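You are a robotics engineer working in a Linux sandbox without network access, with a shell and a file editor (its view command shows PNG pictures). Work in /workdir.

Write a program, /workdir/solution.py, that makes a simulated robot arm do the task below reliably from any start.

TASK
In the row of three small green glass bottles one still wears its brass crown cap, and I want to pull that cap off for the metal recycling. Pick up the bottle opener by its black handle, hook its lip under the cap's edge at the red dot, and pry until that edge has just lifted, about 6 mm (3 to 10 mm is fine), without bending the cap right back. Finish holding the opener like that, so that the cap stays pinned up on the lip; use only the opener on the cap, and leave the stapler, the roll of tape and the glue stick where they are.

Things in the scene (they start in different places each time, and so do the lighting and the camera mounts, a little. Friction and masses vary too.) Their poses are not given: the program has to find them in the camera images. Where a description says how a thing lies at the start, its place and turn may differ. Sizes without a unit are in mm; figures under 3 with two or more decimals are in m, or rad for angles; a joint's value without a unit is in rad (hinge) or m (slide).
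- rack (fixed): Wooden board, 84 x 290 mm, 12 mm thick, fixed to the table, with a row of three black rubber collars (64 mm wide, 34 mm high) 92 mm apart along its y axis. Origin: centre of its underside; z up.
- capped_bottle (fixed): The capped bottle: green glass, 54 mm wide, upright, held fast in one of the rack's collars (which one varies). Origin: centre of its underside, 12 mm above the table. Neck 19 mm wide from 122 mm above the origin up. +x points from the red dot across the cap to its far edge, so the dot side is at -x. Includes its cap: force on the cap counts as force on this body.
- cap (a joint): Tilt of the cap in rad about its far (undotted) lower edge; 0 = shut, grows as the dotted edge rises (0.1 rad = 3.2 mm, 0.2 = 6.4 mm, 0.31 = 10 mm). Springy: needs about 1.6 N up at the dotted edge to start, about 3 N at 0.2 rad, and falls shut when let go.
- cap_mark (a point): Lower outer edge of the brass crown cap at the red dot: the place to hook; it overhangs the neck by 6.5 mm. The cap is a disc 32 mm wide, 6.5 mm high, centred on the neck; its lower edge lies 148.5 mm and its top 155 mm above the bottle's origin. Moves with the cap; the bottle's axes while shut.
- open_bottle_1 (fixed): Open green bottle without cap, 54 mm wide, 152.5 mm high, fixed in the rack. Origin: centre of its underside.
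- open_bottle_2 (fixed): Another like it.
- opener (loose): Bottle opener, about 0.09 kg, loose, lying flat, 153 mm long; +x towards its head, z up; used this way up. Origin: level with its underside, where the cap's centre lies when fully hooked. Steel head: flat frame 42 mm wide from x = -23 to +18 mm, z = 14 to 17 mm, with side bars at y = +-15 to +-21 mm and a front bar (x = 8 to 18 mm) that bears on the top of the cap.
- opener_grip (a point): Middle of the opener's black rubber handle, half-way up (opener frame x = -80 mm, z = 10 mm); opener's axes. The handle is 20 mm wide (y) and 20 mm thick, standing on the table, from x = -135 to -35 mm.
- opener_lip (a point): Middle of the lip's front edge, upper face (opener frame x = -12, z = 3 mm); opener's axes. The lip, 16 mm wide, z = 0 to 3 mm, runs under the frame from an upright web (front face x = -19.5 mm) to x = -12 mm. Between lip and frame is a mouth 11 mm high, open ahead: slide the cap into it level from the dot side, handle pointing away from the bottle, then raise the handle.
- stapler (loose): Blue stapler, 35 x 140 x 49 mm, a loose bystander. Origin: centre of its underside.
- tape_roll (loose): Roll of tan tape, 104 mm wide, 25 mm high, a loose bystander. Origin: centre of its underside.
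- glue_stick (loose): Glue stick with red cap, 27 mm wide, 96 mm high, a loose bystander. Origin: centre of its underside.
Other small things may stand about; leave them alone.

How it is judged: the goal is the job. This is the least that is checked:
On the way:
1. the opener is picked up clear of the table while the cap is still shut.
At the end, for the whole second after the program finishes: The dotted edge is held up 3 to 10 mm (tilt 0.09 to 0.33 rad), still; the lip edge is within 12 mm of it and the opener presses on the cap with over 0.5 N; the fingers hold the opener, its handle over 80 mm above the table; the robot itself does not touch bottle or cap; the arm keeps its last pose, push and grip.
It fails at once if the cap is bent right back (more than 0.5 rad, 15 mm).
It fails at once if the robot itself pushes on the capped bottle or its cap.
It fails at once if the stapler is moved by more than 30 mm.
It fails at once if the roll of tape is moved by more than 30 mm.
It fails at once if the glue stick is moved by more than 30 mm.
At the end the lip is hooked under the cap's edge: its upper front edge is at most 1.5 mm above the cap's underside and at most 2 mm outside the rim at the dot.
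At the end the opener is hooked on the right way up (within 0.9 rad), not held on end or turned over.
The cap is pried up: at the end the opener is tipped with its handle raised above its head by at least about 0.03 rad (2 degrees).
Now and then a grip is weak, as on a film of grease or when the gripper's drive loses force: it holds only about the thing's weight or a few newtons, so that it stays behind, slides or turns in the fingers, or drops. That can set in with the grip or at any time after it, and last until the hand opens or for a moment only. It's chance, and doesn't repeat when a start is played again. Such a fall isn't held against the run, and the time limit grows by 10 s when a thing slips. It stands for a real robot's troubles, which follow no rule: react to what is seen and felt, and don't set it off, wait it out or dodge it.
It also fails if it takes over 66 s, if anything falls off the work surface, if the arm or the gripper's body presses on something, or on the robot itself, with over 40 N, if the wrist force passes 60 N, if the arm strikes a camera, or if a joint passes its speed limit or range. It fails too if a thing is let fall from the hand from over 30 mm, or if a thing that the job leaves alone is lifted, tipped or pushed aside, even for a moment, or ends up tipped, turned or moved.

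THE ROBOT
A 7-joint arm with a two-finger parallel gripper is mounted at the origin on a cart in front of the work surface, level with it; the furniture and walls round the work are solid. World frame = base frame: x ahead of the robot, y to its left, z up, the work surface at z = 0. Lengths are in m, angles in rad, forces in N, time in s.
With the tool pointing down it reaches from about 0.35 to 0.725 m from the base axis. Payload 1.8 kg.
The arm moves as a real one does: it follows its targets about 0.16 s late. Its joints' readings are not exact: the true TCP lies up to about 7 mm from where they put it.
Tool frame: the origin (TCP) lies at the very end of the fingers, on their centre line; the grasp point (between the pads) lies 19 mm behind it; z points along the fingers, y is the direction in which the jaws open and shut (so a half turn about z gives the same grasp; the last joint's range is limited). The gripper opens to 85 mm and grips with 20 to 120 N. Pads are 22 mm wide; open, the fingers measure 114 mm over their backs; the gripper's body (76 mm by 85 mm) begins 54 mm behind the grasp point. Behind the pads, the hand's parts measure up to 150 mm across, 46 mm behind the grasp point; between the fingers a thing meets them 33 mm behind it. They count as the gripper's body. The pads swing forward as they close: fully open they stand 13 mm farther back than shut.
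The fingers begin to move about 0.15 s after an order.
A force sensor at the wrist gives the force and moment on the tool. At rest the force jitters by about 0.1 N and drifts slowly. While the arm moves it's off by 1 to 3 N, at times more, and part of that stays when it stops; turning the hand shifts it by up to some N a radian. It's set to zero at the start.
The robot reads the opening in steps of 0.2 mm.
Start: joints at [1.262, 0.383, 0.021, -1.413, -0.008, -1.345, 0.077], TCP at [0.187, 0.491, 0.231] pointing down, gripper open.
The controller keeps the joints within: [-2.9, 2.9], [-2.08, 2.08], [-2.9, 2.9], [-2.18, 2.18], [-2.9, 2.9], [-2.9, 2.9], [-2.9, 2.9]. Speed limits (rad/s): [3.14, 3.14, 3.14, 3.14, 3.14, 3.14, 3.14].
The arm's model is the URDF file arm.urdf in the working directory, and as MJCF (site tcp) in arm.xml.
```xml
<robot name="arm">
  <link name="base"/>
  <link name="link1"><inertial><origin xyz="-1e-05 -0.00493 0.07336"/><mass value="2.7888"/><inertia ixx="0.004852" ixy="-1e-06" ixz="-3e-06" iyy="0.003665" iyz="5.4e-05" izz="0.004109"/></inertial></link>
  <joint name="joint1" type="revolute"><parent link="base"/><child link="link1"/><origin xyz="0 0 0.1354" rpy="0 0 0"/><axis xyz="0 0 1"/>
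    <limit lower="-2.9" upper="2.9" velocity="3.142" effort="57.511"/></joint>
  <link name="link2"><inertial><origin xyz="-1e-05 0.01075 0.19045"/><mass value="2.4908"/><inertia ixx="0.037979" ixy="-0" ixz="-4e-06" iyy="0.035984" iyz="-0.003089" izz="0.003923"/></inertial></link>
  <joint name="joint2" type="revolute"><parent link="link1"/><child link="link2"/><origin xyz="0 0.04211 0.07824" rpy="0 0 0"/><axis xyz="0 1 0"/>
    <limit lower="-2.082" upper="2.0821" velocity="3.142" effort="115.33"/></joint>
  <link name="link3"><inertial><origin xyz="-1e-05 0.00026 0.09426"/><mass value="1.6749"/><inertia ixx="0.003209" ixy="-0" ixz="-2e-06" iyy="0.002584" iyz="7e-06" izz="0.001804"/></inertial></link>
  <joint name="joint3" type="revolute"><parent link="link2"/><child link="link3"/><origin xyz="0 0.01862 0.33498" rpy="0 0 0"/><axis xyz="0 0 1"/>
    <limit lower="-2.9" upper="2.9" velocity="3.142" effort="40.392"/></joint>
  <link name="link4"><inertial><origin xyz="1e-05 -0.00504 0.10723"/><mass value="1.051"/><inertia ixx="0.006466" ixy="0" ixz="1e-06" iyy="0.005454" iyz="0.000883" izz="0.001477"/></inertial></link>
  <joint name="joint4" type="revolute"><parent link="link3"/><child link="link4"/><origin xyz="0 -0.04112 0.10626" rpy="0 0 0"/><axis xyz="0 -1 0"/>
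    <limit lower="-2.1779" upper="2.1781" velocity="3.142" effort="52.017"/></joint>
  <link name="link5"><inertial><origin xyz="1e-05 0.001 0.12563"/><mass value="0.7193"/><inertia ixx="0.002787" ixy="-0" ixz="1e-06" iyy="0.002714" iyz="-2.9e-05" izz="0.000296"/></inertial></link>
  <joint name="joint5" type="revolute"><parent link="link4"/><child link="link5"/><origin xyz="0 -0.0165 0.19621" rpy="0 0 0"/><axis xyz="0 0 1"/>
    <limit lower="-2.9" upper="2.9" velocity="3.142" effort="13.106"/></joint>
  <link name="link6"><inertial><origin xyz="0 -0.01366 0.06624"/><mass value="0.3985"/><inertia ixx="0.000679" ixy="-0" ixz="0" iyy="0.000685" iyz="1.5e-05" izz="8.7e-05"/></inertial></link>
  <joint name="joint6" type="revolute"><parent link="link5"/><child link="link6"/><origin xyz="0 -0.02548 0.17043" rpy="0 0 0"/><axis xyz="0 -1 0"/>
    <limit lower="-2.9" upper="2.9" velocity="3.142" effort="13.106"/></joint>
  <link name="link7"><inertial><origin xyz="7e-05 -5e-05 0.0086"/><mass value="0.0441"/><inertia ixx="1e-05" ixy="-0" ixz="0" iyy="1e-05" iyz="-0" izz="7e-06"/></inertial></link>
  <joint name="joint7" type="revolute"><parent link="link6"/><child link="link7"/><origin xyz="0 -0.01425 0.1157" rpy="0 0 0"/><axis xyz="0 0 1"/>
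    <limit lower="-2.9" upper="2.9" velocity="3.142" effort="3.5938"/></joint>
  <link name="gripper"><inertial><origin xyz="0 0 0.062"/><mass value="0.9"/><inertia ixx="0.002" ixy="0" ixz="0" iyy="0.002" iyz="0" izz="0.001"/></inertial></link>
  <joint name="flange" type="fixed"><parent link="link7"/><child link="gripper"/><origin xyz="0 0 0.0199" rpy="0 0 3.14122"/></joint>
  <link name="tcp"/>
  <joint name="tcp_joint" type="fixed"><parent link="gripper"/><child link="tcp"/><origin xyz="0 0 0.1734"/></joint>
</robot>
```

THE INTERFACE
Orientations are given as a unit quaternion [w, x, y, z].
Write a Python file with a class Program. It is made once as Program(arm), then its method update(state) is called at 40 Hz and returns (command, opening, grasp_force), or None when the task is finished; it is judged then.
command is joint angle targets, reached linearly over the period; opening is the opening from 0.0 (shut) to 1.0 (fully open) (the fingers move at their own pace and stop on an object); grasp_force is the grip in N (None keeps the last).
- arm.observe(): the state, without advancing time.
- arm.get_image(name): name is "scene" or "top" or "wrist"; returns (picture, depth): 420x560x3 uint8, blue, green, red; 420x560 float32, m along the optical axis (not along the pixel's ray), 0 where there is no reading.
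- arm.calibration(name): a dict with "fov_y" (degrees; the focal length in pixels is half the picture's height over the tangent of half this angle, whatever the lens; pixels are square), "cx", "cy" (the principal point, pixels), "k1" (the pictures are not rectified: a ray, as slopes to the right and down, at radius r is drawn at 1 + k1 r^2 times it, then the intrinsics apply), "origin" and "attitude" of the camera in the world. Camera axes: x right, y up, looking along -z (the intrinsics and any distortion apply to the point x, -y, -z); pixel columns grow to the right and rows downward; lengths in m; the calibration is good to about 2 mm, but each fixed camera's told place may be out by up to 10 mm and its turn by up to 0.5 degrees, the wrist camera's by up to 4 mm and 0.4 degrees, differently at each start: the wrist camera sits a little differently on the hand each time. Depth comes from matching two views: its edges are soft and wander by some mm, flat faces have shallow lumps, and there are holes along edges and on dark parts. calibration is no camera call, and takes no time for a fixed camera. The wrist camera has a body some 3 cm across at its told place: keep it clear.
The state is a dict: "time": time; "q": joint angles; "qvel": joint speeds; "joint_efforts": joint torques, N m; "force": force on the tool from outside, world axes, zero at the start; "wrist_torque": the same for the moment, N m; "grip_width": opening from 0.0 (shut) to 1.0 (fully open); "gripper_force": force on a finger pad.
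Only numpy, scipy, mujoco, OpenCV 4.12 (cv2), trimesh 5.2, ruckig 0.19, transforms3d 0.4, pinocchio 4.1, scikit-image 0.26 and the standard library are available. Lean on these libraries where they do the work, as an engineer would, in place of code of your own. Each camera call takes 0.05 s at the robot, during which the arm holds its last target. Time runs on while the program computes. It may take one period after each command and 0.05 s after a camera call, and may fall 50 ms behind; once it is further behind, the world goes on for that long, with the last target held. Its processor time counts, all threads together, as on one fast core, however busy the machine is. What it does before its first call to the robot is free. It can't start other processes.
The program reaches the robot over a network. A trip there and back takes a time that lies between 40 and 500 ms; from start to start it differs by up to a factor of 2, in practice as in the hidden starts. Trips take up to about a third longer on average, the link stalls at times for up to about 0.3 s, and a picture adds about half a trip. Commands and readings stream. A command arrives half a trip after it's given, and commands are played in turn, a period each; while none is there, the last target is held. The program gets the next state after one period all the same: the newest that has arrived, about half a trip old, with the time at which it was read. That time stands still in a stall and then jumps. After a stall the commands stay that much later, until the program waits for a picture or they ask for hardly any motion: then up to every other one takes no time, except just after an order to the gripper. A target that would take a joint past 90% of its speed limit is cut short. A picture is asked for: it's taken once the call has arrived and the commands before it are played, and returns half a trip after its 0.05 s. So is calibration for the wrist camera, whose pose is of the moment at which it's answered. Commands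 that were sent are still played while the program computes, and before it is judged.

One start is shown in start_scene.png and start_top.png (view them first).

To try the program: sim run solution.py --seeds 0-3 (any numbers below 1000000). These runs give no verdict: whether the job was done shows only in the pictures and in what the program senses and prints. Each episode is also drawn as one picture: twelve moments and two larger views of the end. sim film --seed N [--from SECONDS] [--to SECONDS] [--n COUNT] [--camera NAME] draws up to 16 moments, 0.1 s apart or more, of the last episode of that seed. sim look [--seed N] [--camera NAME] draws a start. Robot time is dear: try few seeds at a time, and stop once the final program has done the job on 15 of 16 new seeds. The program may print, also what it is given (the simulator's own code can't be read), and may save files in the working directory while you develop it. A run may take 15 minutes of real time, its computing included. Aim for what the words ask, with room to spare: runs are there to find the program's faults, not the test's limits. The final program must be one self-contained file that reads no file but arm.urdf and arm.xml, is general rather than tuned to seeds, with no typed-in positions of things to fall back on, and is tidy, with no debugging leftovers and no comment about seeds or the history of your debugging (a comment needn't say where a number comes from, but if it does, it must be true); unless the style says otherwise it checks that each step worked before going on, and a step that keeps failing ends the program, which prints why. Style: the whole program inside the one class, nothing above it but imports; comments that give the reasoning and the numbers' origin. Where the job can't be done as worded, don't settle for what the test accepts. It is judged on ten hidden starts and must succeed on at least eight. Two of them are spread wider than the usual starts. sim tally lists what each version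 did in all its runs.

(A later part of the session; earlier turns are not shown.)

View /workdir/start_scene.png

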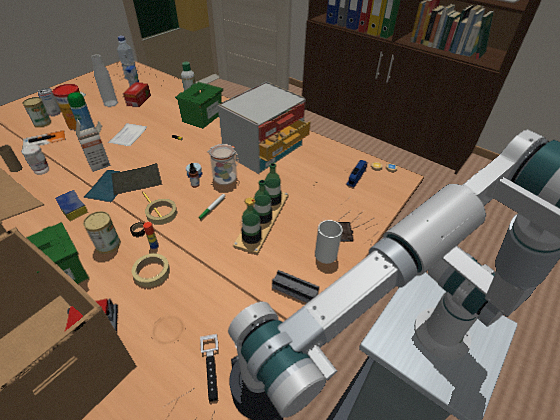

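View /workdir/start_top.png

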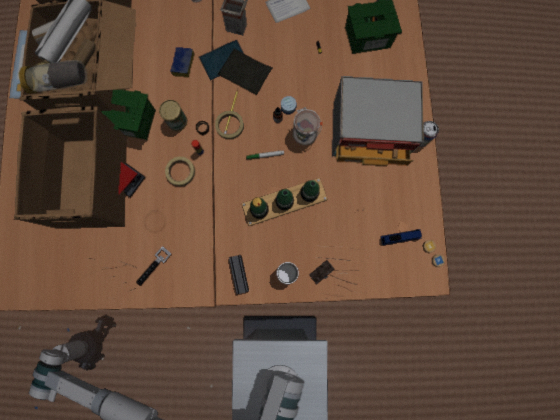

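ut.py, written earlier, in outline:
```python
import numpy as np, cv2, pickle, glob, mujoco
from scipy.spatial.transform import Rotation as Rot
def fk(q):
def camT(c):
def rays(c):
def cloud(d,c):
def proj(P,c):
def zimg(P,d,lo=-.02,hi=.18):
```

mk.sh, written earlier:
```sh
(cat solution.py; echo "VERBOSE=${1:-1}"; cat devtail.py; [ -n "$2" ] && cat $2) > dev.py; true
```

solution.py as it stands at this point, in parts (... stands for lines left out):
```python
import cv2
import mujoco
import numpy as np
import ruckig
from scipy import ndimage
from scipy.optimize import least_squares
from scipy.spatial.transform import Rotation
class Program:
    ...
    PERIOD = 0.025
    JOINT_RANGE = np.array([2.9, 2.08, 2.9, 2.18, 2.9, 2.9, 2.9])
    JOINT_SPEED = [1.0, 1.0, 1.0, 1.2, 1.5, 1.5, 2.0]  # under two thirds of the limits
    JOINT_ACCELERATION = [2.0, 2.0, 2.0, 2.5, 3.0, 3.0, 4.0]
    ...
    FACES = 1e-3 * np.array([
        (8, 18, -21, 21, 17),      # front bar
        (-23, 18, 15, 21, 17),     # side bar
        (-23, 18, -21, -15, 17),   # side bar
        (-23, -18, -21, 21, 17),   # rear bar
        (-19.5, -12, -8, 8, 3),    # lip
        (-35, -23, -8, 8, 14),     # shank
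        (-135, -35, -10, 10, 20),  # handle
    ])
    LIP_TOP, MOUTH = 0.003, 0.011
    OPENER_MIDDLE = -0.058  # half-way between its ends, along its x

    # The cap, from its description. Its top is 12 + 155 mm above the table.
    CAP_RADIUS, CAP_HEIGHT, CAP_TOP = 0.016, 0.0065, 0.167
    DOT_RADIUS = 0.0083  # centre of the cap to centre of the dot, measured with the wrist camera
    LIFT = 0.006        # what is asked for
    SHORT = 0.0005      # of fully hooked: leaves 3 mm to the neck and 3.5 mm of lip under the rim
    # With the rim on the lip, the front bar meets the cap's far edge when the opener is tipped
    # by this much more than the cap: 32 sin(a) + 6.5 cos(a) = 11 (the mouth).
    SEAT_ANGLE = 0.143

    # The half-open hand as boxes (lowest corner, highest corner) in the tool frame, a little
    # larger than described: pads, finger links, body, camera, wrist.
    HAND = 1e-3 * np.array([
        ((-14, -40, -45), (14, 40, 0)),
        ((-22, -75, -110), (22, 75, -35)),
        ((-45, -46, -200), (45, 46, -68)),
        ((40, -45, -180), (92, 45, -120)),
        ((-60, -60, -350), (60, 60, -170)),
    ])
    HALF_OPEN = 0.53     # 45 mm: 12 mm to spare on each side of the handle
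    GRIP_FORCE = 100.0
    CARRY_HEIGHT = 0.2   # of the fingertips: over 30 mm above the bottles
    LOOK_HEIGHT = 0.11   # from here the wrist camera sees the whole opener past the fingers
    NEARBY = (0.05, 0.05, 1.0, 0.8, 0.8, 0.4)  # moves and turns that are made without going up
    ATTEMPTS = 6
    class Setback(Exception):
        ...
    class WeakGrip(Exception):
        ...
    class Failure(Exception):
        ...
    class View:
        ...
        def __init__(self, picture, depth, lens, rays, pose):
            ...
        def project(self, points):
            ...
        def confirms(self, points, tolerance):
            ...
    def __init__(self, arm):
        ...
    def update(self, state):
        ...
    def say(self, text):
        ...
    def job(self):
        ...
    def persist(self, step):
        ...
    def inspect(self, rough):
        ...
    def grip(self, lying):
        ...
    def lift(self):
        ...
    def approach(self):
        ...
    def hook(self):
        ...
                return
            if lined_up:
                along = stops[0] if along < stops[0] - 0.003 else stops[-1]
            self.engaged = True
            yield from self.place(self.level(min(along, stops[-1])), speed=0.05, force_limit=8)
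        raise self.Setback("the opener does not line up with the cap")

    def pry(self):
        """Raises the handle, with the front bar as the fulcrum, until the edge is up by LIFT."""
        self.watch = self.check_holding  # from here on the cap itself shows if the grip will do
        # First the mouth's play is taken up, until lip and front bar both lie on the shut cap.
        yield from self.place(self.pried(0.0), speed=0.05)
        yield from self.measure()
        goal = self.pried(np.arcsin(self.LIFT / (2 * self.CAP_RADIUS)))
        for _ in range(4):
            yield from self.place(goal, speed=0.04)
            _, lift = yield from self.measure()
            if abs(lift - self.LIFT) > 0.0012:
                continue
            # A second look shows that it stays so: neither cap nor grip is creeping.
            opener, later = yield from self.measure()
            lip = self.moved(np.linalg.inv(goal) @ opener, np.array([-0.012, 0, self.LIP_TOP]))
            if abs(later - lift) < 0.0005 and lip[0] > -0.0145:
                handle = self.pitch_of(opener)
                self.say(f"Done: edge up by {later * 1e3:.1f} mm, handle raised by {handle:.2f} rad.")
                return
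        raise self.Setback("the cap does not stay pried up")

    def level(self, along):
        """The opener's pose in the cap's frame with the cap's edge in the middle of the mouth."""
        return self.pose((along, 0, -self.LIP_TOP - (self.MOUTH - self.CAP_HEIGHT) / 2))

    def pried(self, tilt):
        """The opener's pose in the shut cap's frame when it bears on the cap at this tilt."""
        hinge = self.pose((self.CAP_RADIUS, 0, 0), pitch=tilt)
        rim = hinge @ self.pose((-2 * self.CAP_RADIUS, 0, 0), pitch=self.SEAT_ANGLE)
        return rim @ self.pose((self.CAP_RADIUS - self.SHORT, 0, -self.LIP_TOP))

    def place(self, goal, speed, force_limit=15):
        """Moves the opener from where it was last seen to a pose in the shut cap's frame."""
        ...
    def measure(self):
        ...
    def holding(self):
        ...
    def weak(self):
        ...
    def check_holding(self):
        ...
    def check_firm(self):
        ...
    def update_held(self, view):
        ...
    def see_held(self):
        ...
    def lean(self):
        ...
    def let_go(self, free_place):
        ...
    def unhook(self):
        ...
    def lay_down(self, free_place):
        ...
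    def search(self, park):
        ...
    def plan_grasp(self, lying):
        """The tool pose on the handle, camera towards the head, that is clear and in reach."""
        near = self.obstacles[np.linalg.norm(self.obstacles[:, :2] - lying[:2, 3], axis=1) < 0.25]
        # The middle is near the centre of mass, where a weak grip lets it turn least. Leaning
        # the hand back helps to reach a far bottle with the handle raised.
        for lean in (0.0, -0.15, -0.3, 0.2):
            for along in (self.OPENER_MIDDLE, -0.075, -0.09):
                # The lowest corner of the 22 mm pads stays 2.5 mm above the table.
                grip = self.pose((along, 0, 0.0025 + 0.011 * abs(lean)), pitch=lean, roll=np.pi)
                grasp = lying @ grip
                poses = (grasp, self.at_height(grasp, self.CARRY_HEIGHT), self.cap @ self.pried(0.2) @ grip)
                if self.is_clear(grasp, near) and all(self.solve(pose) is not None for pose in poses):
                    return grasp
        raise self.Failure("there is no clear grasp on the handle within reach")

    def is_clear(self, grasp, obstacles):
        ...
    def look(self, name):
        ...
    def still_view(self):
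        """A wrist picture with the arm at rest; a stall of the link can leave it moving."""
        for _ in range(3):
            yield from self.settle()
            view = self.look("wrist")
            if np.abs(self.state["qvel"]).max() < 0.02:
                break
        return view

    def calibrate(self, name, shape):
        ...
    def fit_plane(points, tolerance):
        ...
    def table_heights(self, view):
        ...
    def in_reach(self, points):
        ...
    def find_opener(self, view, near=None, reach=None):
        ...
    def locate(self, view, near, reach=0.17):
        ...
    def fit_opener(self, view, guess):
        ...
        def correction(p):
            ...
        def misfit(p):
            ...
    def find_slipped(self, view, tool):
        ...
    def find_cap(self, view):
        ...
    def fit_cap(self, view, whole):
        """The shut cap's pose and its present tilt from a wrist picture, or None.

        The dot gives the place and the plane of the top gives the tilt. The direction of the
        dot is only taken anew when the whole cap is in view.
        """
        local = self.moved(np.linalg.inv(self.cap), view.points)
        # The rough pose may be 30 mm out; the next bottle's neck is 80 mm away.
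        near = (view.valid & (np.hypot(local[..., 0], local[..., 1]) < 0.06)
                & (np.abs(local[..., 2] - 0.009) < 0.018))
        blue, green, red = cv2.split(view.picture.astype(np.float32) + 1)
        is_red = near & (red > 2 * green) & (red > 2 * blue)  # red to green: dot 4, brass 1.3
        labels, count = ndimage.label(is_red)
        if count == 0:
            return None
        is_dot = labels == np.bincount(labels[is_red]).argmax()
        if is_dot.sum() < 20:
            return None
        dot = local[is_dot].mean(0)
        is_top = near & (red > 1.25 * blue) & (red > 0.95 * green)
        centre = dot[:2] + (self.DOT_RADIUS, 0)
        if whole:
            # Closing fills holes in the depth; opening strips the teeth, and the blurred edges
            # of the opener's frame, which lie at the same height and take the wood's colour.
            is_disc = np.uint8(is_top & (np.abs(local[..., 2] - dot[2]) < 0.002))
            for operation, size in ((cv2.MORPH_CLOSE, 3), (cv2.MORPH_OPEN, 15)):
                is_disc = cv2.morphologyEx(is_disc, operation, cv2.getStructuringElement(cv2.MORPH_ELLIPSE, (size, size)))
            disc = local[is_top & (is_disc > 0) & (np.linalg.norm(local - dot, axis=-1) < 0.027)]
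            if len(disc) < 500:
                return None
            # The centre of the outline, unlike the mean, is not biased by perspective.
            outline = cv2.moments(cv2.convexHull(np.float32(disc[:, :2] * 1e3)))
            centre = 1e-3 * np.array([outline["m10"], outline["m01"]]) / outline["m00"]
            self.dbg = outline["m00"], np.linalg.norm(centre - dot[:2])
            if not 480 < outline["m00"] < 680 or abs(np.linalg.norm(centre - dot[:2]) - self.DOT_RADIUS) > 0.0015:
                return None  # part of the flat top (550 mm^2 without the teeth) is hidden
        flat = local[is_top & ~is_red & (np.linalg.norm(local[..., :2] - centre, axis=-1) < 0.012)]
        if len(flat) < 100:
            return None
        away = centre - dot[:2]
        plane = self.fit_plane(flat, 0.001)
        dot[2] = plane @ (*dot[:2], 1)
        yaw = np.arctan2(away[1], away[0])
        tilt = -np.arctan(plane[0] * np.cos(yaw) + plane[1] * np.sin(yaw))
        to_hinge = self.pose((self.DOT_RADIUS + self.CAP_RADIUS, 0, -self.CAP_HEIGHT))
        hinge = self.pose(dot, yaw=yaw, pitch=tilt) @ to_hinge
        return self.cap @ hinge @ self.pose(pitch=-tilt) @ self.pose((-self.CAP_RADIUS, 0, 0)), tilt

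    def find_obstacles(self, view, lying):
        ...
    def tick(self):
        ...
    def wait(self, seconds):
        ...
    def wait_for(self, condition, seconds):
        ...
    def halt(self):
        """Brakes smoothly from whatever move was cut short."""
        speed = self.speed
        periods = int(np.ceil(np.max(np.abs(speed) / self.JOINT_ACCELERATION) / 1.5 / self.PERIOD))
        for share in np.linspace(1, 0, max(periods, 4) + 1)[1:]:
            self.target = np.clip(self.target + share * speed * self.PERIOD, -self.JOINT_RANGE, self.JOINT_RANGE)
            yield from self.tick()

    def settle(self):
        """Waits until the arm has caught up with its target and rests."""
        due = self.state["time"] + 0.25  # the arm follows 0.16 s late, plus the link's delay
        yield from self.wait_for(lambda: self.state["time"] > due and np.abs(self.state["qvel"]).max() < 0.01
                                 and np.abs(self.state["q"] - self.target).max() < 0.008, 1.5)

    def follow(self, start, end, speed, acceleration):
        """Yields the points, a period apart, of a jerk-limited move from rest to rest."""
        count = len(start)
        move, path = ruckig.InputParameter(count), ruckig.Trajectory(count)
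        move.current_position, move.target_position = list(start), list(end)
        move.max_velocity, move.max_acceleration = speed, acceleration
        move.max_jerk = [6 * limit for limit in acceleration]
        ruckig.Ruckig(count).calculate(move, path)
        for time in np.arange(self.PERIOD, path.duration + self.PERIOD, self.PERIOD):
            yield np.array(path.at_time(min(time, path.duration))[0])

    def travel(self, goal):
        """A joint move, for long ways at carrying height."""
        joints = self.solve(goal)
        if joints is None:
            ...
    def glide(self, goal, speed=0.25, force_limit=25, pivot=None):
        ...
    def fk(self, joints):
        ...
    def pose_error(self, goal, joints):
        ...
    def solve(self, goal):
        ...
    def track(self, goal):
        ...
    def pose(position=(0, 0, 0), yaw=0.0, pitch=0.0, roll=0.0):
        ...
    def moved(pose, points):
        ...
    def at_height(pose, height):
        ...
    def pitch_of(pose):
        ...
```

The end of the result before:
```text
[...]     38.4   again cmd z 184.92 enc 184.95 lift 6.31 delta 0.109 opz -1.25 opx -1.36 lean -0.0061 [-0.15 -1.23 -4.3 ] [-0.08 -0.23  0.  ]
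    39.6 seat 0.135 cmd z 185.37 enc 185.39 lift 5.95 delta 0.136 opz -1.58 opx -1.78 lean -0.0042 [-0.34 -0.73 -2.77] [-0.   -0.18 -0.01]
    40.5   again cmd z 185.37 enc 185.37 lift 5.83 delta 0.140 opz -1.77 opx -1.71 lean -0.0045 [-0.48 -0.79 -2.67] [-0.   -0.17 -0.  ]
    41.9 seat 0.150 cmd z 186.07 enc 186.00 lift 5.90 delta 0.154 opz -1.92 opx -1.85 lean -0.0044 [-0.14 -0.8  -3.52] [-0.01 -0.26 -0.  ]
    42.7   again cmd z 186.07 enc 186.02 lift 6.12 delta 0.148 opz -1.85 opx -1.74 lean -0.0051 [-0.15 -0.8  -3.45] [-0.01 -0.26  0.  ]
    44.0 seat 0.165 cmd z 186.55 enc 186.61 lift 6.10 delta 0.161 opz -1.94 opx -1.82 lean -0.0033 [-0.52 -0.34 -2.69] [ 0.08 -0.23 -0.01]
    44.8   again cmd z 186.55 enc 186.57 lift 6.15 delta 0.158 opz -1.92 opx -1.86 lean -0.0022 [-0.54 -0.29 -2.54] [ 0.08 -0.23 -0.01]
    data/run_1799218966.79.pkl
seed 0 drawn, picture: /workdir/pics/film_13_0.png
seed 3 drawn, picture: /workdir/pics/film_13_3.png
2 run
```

```bash
cd /workdir; python - <<'E'
from ut import *
a=np.loadtxt('data/stream_1799218812.01.txt')
print(a[-14:]); k=(a[:,0]>22)&(a[:,0]<32); print(a[k,1:8].mean(0),a[k,1:8].std(0))
log,sn,ms=pickle.load(open('data/run_1799218966.79.pkl','rb'))
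t=np.array([l[0]['time'] for l in log]); V=np.array([l[0]['qvel'] for l in log]); E=np.array([l[0]['q']-l[1] for l in log]); k=(t>19)&(t<35)
print(V[k].std(0),abs(E[k]).max(0))
for f in sorted(glob.glob('data/run_*')):
    log,sn,ms=pickle.load(open(f,'rb'))
    t=np.array([l[0]['time'] for l in log]); E=np.array([l[0]['q']-l[1] for l in log]); print(E[-1])
cv2.imwrite('m.png',np.vstack([plot(a[:,0],a[:,1:5],'v1-4',(-.03,.03),1700),plot(a[:,0],a[:,5:8],'v5-7',(-.03,.03),1700),plot(a[:,0],a[:,8:11],'F',None,1700)]))
E
```

View /workdir/m.png

```text
[[52.3667  0.0028 -0.0006  0.0003 -0.0005 -0.0035 -0.0008  0.0008  2.0193 -4.1336 -5.0613 -0.1775 -0.2276 -0.0249 97.9086  0.2002]
 [52.3917 -0.0014 -0.0006 -0.0009  0.0005 -0.0008 -0.0013 -0.0009  2.0909 -4.1728 -4.839  -0.1772 -0.2491 -0.026  97.909   0.2002]
 [52.4167 -0.0028  0.0003 -0.0023 -0.0005  0.0041 -0.001   0.0001  1.9949 -4.1614 -4.8505 -0.1767 -0.2348 -0.0238 97.9085  0.2002]
 [52.4417 -0.0014 -0.0003 -0.0011  0.0004 -0.0012 -0.0009  0.001   2.3364 -4.1448 -4.8884 -0.1714 -0.2354 -0.0313 97.9089  0.2002]
 [52.4667 -0.0001 -0.0018  0.0025  0.0009 -0.002   0.0007 -0.0013  2.1942 -4.1692 -4.8953 -0.1675 -0.2383 -0.0321 97.9084  0.2002]
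 [52.4917  0.0015  0.0009 -0.0005 -0.0003 -0.0018  0.001   0.0029  2.203  -4.0035 -4.9927 -0.1771 -0.2161 -0.0263 97.9082  0.2002]
 [52.5167 -0.0002 -0.0011  0.0005  0.0008 -0.0002 -0.001  -0.001   2.1165 -4.0293 -4.9617 -0.1762 -0.2325 -0.0392 97.9079  0.2002]
 [52.5417  0.0003  0.0013  0.0016  0.0039 -0.0006 -0.001   0.0001  2.0855 -3.9527 -4.9837 -0.1699 -0.214  -0.0218 97.9055  0.2002]
 [52.5667 -0.0023  0.0005 -0.0003  0.01    0.0003 -0.0091  0.0146  1.8467 -4.176  -5.1485 -0.1641 -0.2051 -0.0255 97.9022  0.2002]
 [52.5917 -0.0005  0.005   0.0014  0.0193 -0.0028 -0.0231 -0.0029  1.9334 -4.1629 -5.0411 -0.1662 -0.203  -0.0224 97.9015  0.2002]
 [52.6167 -0.0055  0.0166  0.0091  0.0326 -0.0016 -0.0345 -0.0001  1.9731 -4.035  -4.9871 -0.1627 -0.2176 -0.0333 97.9016  0.2002]
 [52.6417 -0.0061  0.0227  0.0136  0.044   0.0025 -0.0471  0.0045  1.9852 -4.2613 -5.0263 -0.1714 -0.2075 -0.0365 97.9021  0.2002]
 [52.6667 -0.0114  0.032   0.0171  0.0533  0.0008 -0.058   0.0094  2.1043 -3.8518 -5.2488 -0.1681 -0.2202 -0.0271 97.9027  0.2002]
 [52.6917 -0.0093  0.0343  0.0193  0.062  -0.0206 -0.0632 -0.1783  2.3221 -3.8911 -5.3439 -0.1851 -0.2036 -0.0268 97.9123  0.2002]]
[-0.0001 -0.0002 -0.      0.0001 -0.0001 -0.0001 -0.0001] [0.0011 0.0012 0.0012 0.0013 0.0012 0.0012 0.0013]
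[0.0013 0.0056 0.0027 0.0083 0.0043 0.0095 0.0075] [0.0005 0.0108 0.0057 0.0178 0.0074 0.0156 0.0086]
[ 0.0001 -0.      0.      0.0002 -0.      0.0002  0.0026]
[-0.0008  0.0001 -0.0002  0.0001 -0.0007  0.0003  0.0002]
[ 0.      0.      0.0001  0.0001  0.0003  0.0003 -0.    ]
[-0.      0.      0.0001  0.0001 -0.      0.      0.0002]
```

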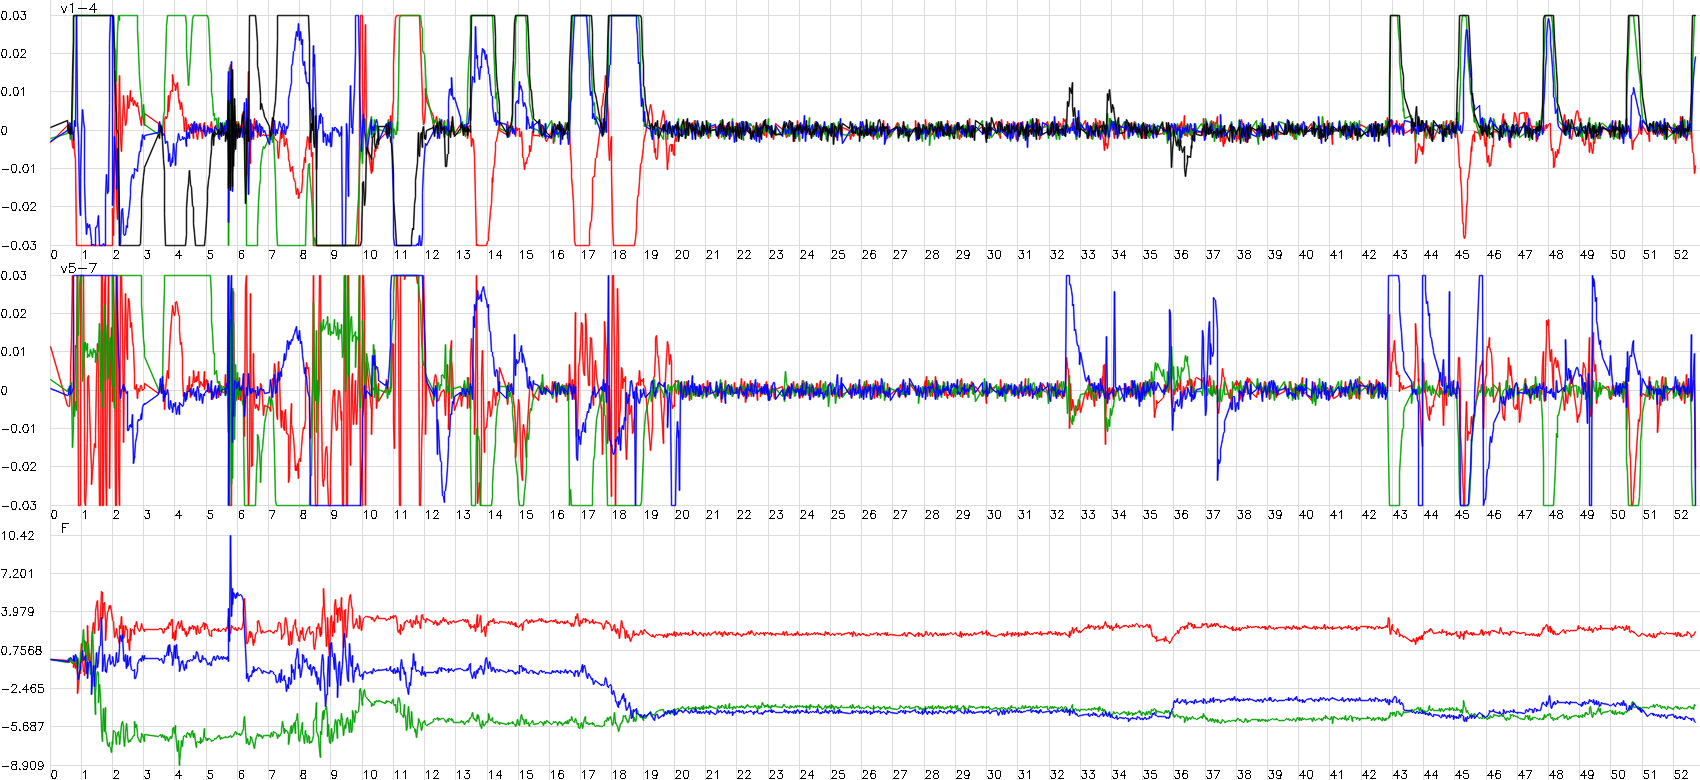

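```bash
cd /workdir; cat > col2.py <<'E'
import mujoco, numpy as np, collections, sys
from scipy.spatial.transform import Rotation as Rot
rng=np.random.default_rng(1)
def box(n,x0,x1,y0,y1,z0,z1): return f'<geom name="{n}" type="box" pos="{(x0+x1)/2e3} {(y0+y1)/2e3} {(z0+z1)/2e3}" size="{(x1-x0)/2e3} {(y1-y0)/2e3} {(z1-z0)/2e3}"/>'
N=150000
for name,g in (('bar',box("bar",8,18,-21,21,14,17)),('lip',box("lip",-19.5,-12,-8,8,0,3))):
  m=mujoco.MjModel.from_xml_string(f'<mujoco><worldbody><body pos=".6 .1 .16"><geom name="cap" type="cylinder" size=".016 .00325" pos="0 0 .00325"/></body><body><freejoint/>{g}</body></worldbody></mujoco>'); d=mujoco.MjData(m)
  for delta in ((.15,) if name=='bar' else (0.01,.04,.07,.1,.15)):
    R=Rot.from_euler('ZYX',np.c_[rng.normal(size=N)*.02,delta+rng.normal(size=N)*.004,rng.normal(size=N)*.004]); M=R.as_matrix(); Q=R.as_quat(scalar_first=True)
    n=M[:,:,2]; h=n[:,:2]/np.linalg.norm(n[:,:2],axis=1,keepdims=True)
    dep=10**rng.uniform(-8,-3.5,N)
    if name=='bar': pt=np.c_[.016*h,np.full(N,.0065)]; loc=np.c_[.0145+rng.normal(size=N)*7e-4,pt[:,1]+rng.normal(size=N)*7e-4,.014+dep]
    else: pt=np.c_[-.016*h,np.zeros(N)]; loc=np.c_[-.0155+rng.normal(size=N)*7e-4,pt[:,1]+rng.normal(size=N)*7e-4,.003-dep]
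    X=pt-np.einsum('nij,nj->ni',M,loc)+[.6,.1,.16]; bad=[]
    for i in range(N):
        d.qpos[:3]=X[i]; d.qpos[3:]=Q[i]; mujoco.mj_kinematics(m,d); mujoco.mj_collision(m,d)
        if d.ncon and d.contact.dist.min()<-.001: k=d.contact.dist.argmin(); bad.append((f'{dep[i]:.1e}',round(d.contact.dist[k],4),d.contact.frame[k,:3].round(2)))
    print(name,delta,len(bad),bad[:5])
E
python col2.py
```

```text
bar 0.15 0 []
lip 0.01 0 []
lip 0.04 0 []
lip 0.07 0 []
lip 0.1 0 []
lip 0.15 0 []
```

```bash
cd /workdir; cat > col3.py <<'E'
import mujoco, numpy as np
from scipy.spatial.transform import Rotation as Rot
rng=np.random.default_rng(1)
def box(n,x0,x1,y0,y1,z0,z1): return f'<geom name="{n}" type="box" pos="{(x0+x1)/2e3} {(y0+y1)/2e3} {(z0+z1)/2e3}" size="{(x1-x0)/2e3} {(y1-y0)/2e3} {(z1-z0)/2e3}"/>'
N=60000
def ring(n,r,z): return ' '.join(f'{r*np.cos(a)} {r*np.sin(a)} {z}' for a in np.arange(n)*2*np.pi/n)
caps={'boxes':('',''.join(f'<geom type="box" size=".016 {.016*np.tan(np.pi/12)} .00325" pos="0 0 .00325" euler="0 0 {30*k}"/>' for k in range(6))),
 'mesh':(f'<asset><mesh name="c" vertex="{ring(24,.016,0)} {ring(24,.016,.0065)}"/></asset>','<geom type="mesh" mesh="c"/>')}
for cn,(asset,cg) in caps.items():
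 for name,g in (('bar',box("bar",8,18,-21,21,14,17)),('lip',box("lip",-19.5,-12,-8,8,0,3))):
  m=mujoco.MjModel.from_xml_string(f'<mujoco>{asset}<worldbody><body pos=".6 .1 .16">{cg}</body><body><freejoint/>{g}</body></worldbody></mujoco>'); d=mujoco.MjData(m)
  for delta in ((.15,) if name=='bar' else (0.01,.04,.07,.1,.15)):
    R=Rot.from_euler('ZYX',np.c_[rng.normal(size=N)*.02,delta+rng.normal(size=N)*.004,rng.normal(size=N)*.004]); M=R.as_matrix(); Q=R.as_quat(scalar_first=True)
    n=M[:,:,2]; h=n[:,:2]/np.linalg.norm(n[:,:2],axis=1,keepdims=True)
    dep=10**rng.uniform(-7,-3.5,N)*rng.choice([-1,1],N)
    if name=='bar': pt=np.c_[.016*h,np.full(N,.0065)]; loc=np.c_[.0145+rng.normal(size=N)*7e-4,pt[:,1]+rng.normal(size=N)*7e-4,.014+dep]
    else: pt=np.c_[-.016*h,np.zeros(N)]; loc=np.c_[-.0155+rng.normal(size=N)*7e-4,pt[:,1]+rng.normal(size=N)*7e-4,.003-dep]
    X=pt-np.einsum('nij,nj->ni',M,loc)+[.6,.1,.16]; bad=[]
    for i in range(N):
        d.qpos[:3]=X[i]; d.qpos[3:]=Q[i]; mujoco.mj_kinematics(m,d); mujoco.mj_collision(m,d)
        if d.ncon and d.contact.dist.min()<-.001: k=d.contact.dist.argmin(); bad.append((f'{dep[i]:.1e}',float(round(d.contact.dist[k],4)),d.contact.frame[k,:3].round(2)))
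    print(cn,name,delta,len(bad),bad[:3])
E
python col3.py
```

```text
boxes bar 0.15 0 []
boxes lip 0.01 0 []
boxes lip 0.04 0 []
boxes lip 0.07 0 []
boxes lip 0.1 0 []
boxes lip 0.15 0 []
mesh bar 0.15 0 []
mesh lip 0.01 0 []
mesh lip 0.04 0 []
mesh lip 0.07 0 []
mesh lip 0.1 0 []
mesh lip 0.15 0 []
```

```bash
cd /workdir; cat > edlib.py <<'E'
s=open('solution.py').read()
def between(a,b,new):
    global s
    i=s.index(a); j=s.index(b,i); s=s[:i]+new+s[j:]
def rep(a,b):
    global s
    assert s.count(a)==1,(a,s.count(a)); s=s.replace(a,b)
def save(): open('solution.py','w').write(s)
E
python - <<'E'
from edlib import *
between('    # With the rim on the lip, the front bar meets','\n    # The half-open hand','''    # With the rim on the lip, the front bar meets the cap's far edge when the opener is tipped
    # 0.143 rad more than the cap: 32 sin(a) + 6.5 cos(a) = 11, the mouth. Half of that leaves
    # 2 mm of air under the bar. A cap clamped between lip and bar of a rigidly held opener can
    # kick the wrist past its speed limit, so the arm takes the fulcrum's load instead.
    SEAT_ANGLE = 0.07
    GIVE = 0.0007       # of the arm, about 4 N/mm stiff, under the cap's 3 N
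''')
between('    def pry(self):','    def level(self','''    def pry(self):
        """Raises the handle, turning about the front bar, until the edge is up by LIFT."""
        self.watch = self.check_holding  # from here on the cap itself shows if the grip will do
        # A first third shows that the edge comes up with the lip.
        yield from self.place(self.pose((0, 0, self.GIVE)) @ self.pried(self.LIFT / 3), speed=0.05)
        _, lift = yield from self.measure()
        if lift < 0.0006:
            raise self.Setback("the cap does not come up with the lip")
        goal = self.pried(self.LIFT)
        for _ in range(4):
            yield from self.place(goal, speed=0.04)
            _, lift = yield from self.measure()
            if abs(lift - self.LIFT) > 0.0012:
                continue
            # A second look shows that it stays so: neither cap nor grip is creeping.
            opener, later = yield from self.measure()
            lip = self.moved(np.linalg.inv(goal) @ opener, np.array([-0.012, 0, self.LIP_TOP]))
            if abs(later - lift) < 0.0007 and lip[0] > -0.0135:  # at least 2 mm under the rim
                handle = self.pitch_of(opener)
                self.say(f"Done: edge up by {later * 1e3:.1f} mm, handle raised by {handle:.2f} rad.")
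                return
        raise self.Setback("the cap does not stay pried up")

''')
rep('''    def pried(self, tilt):
        """The opener's pose in the shut cap's frame when it bears on the cap at this tilt."""
        hinge = self.pose((self.CAP_RADIUS, 0, 0), pitch=tilt)''','''    def pried(self, lift):
        """The opener's pose in the shut cap's frame when it holds the edge up by this much."""
        hinge = self.pose((self.CAP_RADIUS, 0, 0), pitch=np.arcsin(lift / (2 * self.CAP_RADIUS)))''')
rep('self.pried(0.2)','self.pried(self.LIFT)')
between('    def settle(self):','    def follow','''    def settle(self):
        """Waits until the arm has caught up with its target and rests."""
        due = self.state["time"] + 0.25  # the arm follows 0.16 s late, plus the link's delay

        def caught_up():
            # Joints stick a little: up to about 1 mm at the fingertips.
            error = np.linalg.norm(self.pose_error(self.fk(self.target), self.state["q"])[:3])
            return self.state["time"] > due and error < 0.003 and self.at_rest()

        yield from self.wait_for(caught_up, 1.2)

    def at_rest(self, slack=1.0):
        """The arm's first four joints count most; the wrist's have short levers."""
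        return np.all(np.abs(self.state["qvel"]) < slack * np.array([1, 1, 1, 1, 2, 2, 4]) * 0.008)

''')
rep('''if np.abs(self.state["qvel"]).max() < 0.02:''','if self.at_rest(slack=2.5):')
rep('''            self.dbg = outline["m00"], np.linalg.norm(centre - dot[:2])
''','')
save()
E
sh mk.sh 1; sim run dev.py --seeds 4-9
```

```text
seed 4: ran (20.07 s, 1.31 s of it while the program computed)
  peaks (forces smoothed over 0.04 s; joint_speed as a share of its limit): {'wrist_N': 11.05, 'joint_speed': 0.65}
  printed:
    [  8.2 s] Opener picked up.
       12.9 op [-38.16  -0.76  -4.98] ypr [ 1.05 -0.03 -0.2 ] lift 0.01 hand [-56.31   0.39   3.81] -0.001 cap [588.49 -13.23 161.42] F [ 0.11  2.03 -0.49]
       14.4 op [-9.64 -0.51 -5.88] ypr [-0.46  0.06 -0.26] lift -0.27 hand [-56.19   0.     3.86] -0.001 cap [588.59 -12.91 161.86] F [ 0.06  2.14 -0.81]
       15.6 op [-0.47  0.12 -5.1 ] ypr [-0.18  0.01  0.36] lift -0.11 hand [-56.2   -0.42   3.84] -0.001 cap [588.56 -12.73 161.73] F [-0.16  2.13 -0.67]
    [ 15.6 s] Lip hooked under the cap.
       16.9 op [-0.47  0.56 -2.8 ] ypr [1.09 7.82 0.04] lift 2.37 hand [-56.42   0.63   3.84] -0.004 cap [588.14 -12.81 161.8 ] F [-0.23  2.21 -2.79]
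       18.3 op [-0.73 -0.01 -0.79] ypr [-0.5  14.83 -0.19] lift 6.17 hand [-56.16   0.08   3.9 ] -0.005 cap [587.65 -12.93 161.84] F [-0.07  2.45 -3.67]
       18.7 op [-0.86 -0.7  -0.8 ] ypr [-0.55 14.82 -0.22] lift 6.13 hand [-56.3    0.21   3.91] -0.005 cap [587.79 -12.67 161.82] F [-0.16  2.43 -3.21]
    [ 18.7 s] Done: edge up by 6.1 mm, handle raised by 0.26 rad.
    data/run_1799219204.11.pkl
seed 5: ran (21.99 s, 1.57 s of it while the program computed)
  peaks (forces smoothed over 0.04 s; joint_speed as a share of its limit): {'wrist_N': 3.77, 'joint_speed': 0.66}
  printed:
    [  8.1 s] Opener picked up.
       13.0 op [-37.68   1.84  -4.95] ypr [-0.93 -0.05  0.09] lift -0.11 hand [-57.23   1.1    2.91] 0.003 cap [579.42 -45.76 163.14] F [ 2.04 -1.03 -0.56]
       14.4 op [-9.12 -2.45 -5.91] ypr [ 0.71  0.22 -0.14] lift -0.41 hand [-57.23   2.2    2.82] -0.000 cap [579.66 -45.03 163.45] F [ 2.1  -0.71 -0.61]
       15.3 op [-8.47  1.01 -6.14] ypr [-2.14 -0.09  0.29] lift -0.88 hand [-57.18  -0.26   2.95] 0.002 cap [579.62 -45.14 163.81] F [ 1.7  -0.81 -0.56]
       16.4 op [-1.07 -2.26 -4.16] ypr [ 2.64  0.04 -0.24] lift -0.31 hand [-57.07   2.54   2.88] 0.001 cap [579.67 -44.66 163.29] F [ 2.02 -0.97 -0.57]
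       17.4 op [-1.16  1.78 -5.35] ypr [-2.88 -0.06  0.13] lift -0.32 hand [-57.05  -0.61   2.93] 0.002 cap [579.54 -45.07 163.42] F [ 2.09 -0.83 -0.64]
    [ 17.4 s] Lip hooked under the cap.
       18.8 op [-0.9   0.49 -2.41] ypr [2.71 7.89 0.45] lift 2.62 hand [-57.18   1.85   2.87] -0.003 cap [579.48 -45.05 163.07] F [ 2.13 -0.51 -2.87]
       20.2 op [-0.61 -1.81 -0.58] ypr [-3.58 14.76 -1.19] lift 6.47 hand [-57.3   -1.07   2.99] -0.003 cap [579.2  -44.9  162.84] F [ 2.08 -1.11 -4.17]
       20.6 op [-0.63 -1.79 -0.58] ypr [-0.68 14.82 -0.59] lift 6.46 hand [-57.29   1.79   3.01] -0.003 cap [579.2 -44.9 162.8] F [ 2.26 -1.09 -4.06]
    [ 20.6 s] Done: edge up by 6.5 mm, handle raised by 0.26 rad.
    data/run_1799219212.11.pkl
seed 6: ran (20.07 s, 1.47 s of it while the program computed)
  peaks (forces smoothed over 0.04 s; joint_speed as a share of its limit): {'wrist_N': 4.64, 'joint_speed': 0.65}
  printed:
    [  8.1 s] Opener picked up.
       13.0 op [-38.52   0.28  -5.08] ypr [ 1.96 -0.04 -0.13] lift -0.25 hand [-58.04   1.07   2.63] 0.000 cap [551.49  92.25 167.04] F [ 1.49 -1.69 -0.77]
       14.5 op [-9.07 -1.19 -5.86] ypr [-0.21 -0.04  0.18] lift -0.38 hand [-58.11   1.09   2.67] 0.002 cap [551.36  92.75 167.46] F [ 1.36 -1.58 -0.82]
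       15.5 op [-0.51 -0.07 -5.29] ypr [-0.22  0.03  0.07] lift -0.30 hand [-58.11   1.05   2.69] 0.001 cap [551.3   92.84 167.42] F [ 1.4  -1.8  -0.55]
    [ 15.5 s] Lip hooked under the cap.
       16.8 op [-1.56  0.52 -2.9 ] ypr [ 0.59  7.91 -0.09] lift 2.07 hand [-57.98   1.29   2.72] -0.004 cap [551.61  93.02 167.58] F [ 1.19 -1.68 -3.28]
       18.2 op [-1.58 -0.33 -0.76] ypr [-1.02 14.88 -0.17] lift 5.92 hand [-57.82   0.61   2.72] -0.006 cap [551.97  93.02 167.51] F [ 0.02 -1.58 -4.2 ]
       18.7 op [-1.5  -0.41 -0.85] ypr [-0.13 14.97 -0.03] lift 5.88 hand [-57.91   1.27   2.68] -0.007 cap [551.95  93.13 167.56] F [ 0.21 -1.39 -4.18]
    [ 18.7 s] Done: edge up by 5.9 mm, handle raised by 0.26 rad.
    data/run_1799219202.90.pkl
seed 7: ran (19.98 s, 1.41 s of it while the program computed)
  peaks (forces smoothed over 0.04 s; joint_speed as a share of its limit): {'wrist_N': 4.04, 'joint_speed': 0.65}
  printed:
    [  7.8 s] Opener picked up.
       12.8 op [-38.62   0.22  -4.9 ] ypr [ 0.61  0.09 -0.19] lift 0.01 hand [-57.49  -1.69   3.09] 0.003 cap [690.98  23.56 166.08] F [ 0.15 -1.43 -0.72]
       14.3 op [-9.22 -1.59 -6.01] ypr [-0.13  0.05  0.25] lift -0.54 hand [-57.48  -1.92   3.15] 0.002 cap [691.15  24.28 166.59] F [-0.44 -1.83 -1.05]
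       15.5 op [-0.24 -0.61 -5.06] ypr [ 0.13 -0.04 -0.1 ] lift -0.38 hand [-57.65  -1.56   3.15] 0.003 cap [691.07  24.31 166.43] F [-0.15 -1.6  -0.96]
    [ 15.5 s] Lip hooked under the cap.
       16.8 op [-1.26  1.1  -2.6 ] ypr [0.09 7.81 0.07] lift 2.44 hand [-57.57  -1.8    3.25] -0.000 cap [691.14  24.36 166.31] F [-0.14 -1.48 -3.42]
       18.2 op [-1.29 -0.98 -0.94] ypr [-0.23 14.96 -0.49] lift 5.83 hand [-57.61  -1.74   3.23] -0.003 cap [691.37  24.58 166.33] F [-0.63 -1.49 -4.07]
       18.6 op [-1.24 -1.2  -0.88] ypr [ 0.3  15.03 -0.26] lift 5.99 hand [-57.61  -1.08   3.19] -0.004 cap [691.27  24.57 166.28] F [-0.73 -1.29 -4.05]
    [ 18.6 s] Done: edge up by 6.0 mm, handle raised by 0.26 rad.
    data/run_1799219205.60.pkl
seed 8: ran (20.36 s, 1.17 s of it while the program computed)
  peaks (forces smoothed over 0.04 s; joint_speed as a share of its limit): {'wrist_N': 5.12, 'joint_speed': 0.65}
  printed:
    [  7.5 s] Opener picked up.
       13.3 op [-39.44  -0.76  -5.38] ypr [1.42 0.11 0.24] lift -0.14 hand [-58.06  -1.91   2.91] 0.002 cap [581.98 154.9  165.67] F [-0.87  3.77 -1.31]
       14.8 op [-8.84 -1.14 -5.72] ypr [ 0.19  0.   -0.31] lift -0.64 hand [-58.15  -1.74   2.94] 0.002 cap [582.14 155.49 166.1 ] F [-0.87  3.89 -0.97]
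       15.8 op [-0.08 -1.31 -5.08] ypr [-0.49  0.02  0.05] lift -0.46 hand [-58.13  -1.99   2.94] 0.002 cap [582.05 155.63 165.9 ] F [-1.09  3.78 -1.11]
    [ 15.8 s] Lip hooked under the cap.
       17.2 op [-1.88  2.53 -2.81] ypr [ 0.52  7.91 -0.03] lift 2.19 hand [-58.21  -1.95   2.98] -0.003 cap [582.11 155.45 166.01] F [-1.6   4.24 -2.39]
       18.6 op [-0.86 -1.17 -0.83] ypr [ 0.44 14.87  0.24] lift 6.14 hand [-58.21  -1.3    2.99] -0.006 cap [582.29 155.68 166.  ] F [-0.97  4.14 -3.3 ]
       19.0 op [-0.86 -1.83 -0.8 ] ypr [-1.27 14.87 -0.33] lift 6.27 hand [-58.12  -2.41   3.03] -0.005 cap [582.19 155.71 165.95] F [-0.79  4.01 -3.1 ]
    [ 19.0 s] Done: edge up by 6.3 mm, handle raised by 0.26 rad.
    data/run_1799219271.22.pkl
seed 9: ran (20.3 s, 1.05 s of it while the program computed)
  peaks (forces smoothed over 0.04 s; joint_speed as a share of its limit): {'wrist_N': 5.18, 'joint_speed': 0.65}
  printed:
    [  7.9 s] Opener picked up.
       13.1 op [-37.52   1.    -4.99] ypr [ 0.62 -0.02  0.06] lift -0.12 hand [-56.53   2.05   2.76] 0.001 cap [ 555.72 -133.49  165.93] F [-1.74 -1.55 -0.65]
       14.6 op [-9.25 -1.82 -5.84] ypr [ 0.09  0.04 -0.13] lift -0.51 hand [-56.73   2.12   2.81] 0.001 cap [ 555.88 -132.95  166.3 ] F [-1.5  -1.66 -1.04]
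       15.7 op [-0.68 -0.18 -5.05] ypr [-0.86  0.02  0.03] lift -0.43 hand [-56.58   1.34   2.76] 0.001 cap [ 555.87 -132.84  166.11] F [-1.68 -1.23 -0.96]
    [ 15.7 s] Lip hooked under the cap.
       17.1 op [-1.27  0.55 -2.8 ] ypr [ 0.06  7.82 -0.  ] lift 2.23 hand [-56.49   1.43   2.86] -0.003 cap [ 556.04 -132.84  166.21] F [-1.8  -1.45 -2.9 ]
       18.5 op [-1.37 -0.55 -0.92] ypr [ 0.51 14.92  0.03] lift 5.91 hand [-56.46   1.97   2.84] -0.006 cap [ 556.28 -132.73  166.24] F [-2.33 -1.   -4.02]
       18.9 op [-1.43 -0.98 -0.89] ypr [ 0.06 14.89 -0.07] lift 5.85 hand [-56.45   1.85   2.88] -0.005 cap [ 556.3  -132.7   166.22] F [-2.22 -0.88 -3.97]
    [ 18.9 s] Done: edge up by 5.8 mm, handle raised by 0.26 rad.
    data/run_1799219271.57.pkl
seed 4 drawn, picture: /workdir/pics/film_19_4.png
seed 5 drawn, picture: /workdir/pics/film_19_5.png
seed 6 drawn, picture: /workdir/pics/film_19_6.png
seed 7 drawn, picture: /workdir/pics/film_19_7.png
seed 8 drawn, picture: /workdir/pics/film_19_8.png
seed 9 drawn, picture: /workdir/pics/film_19_9.png
6 run
```

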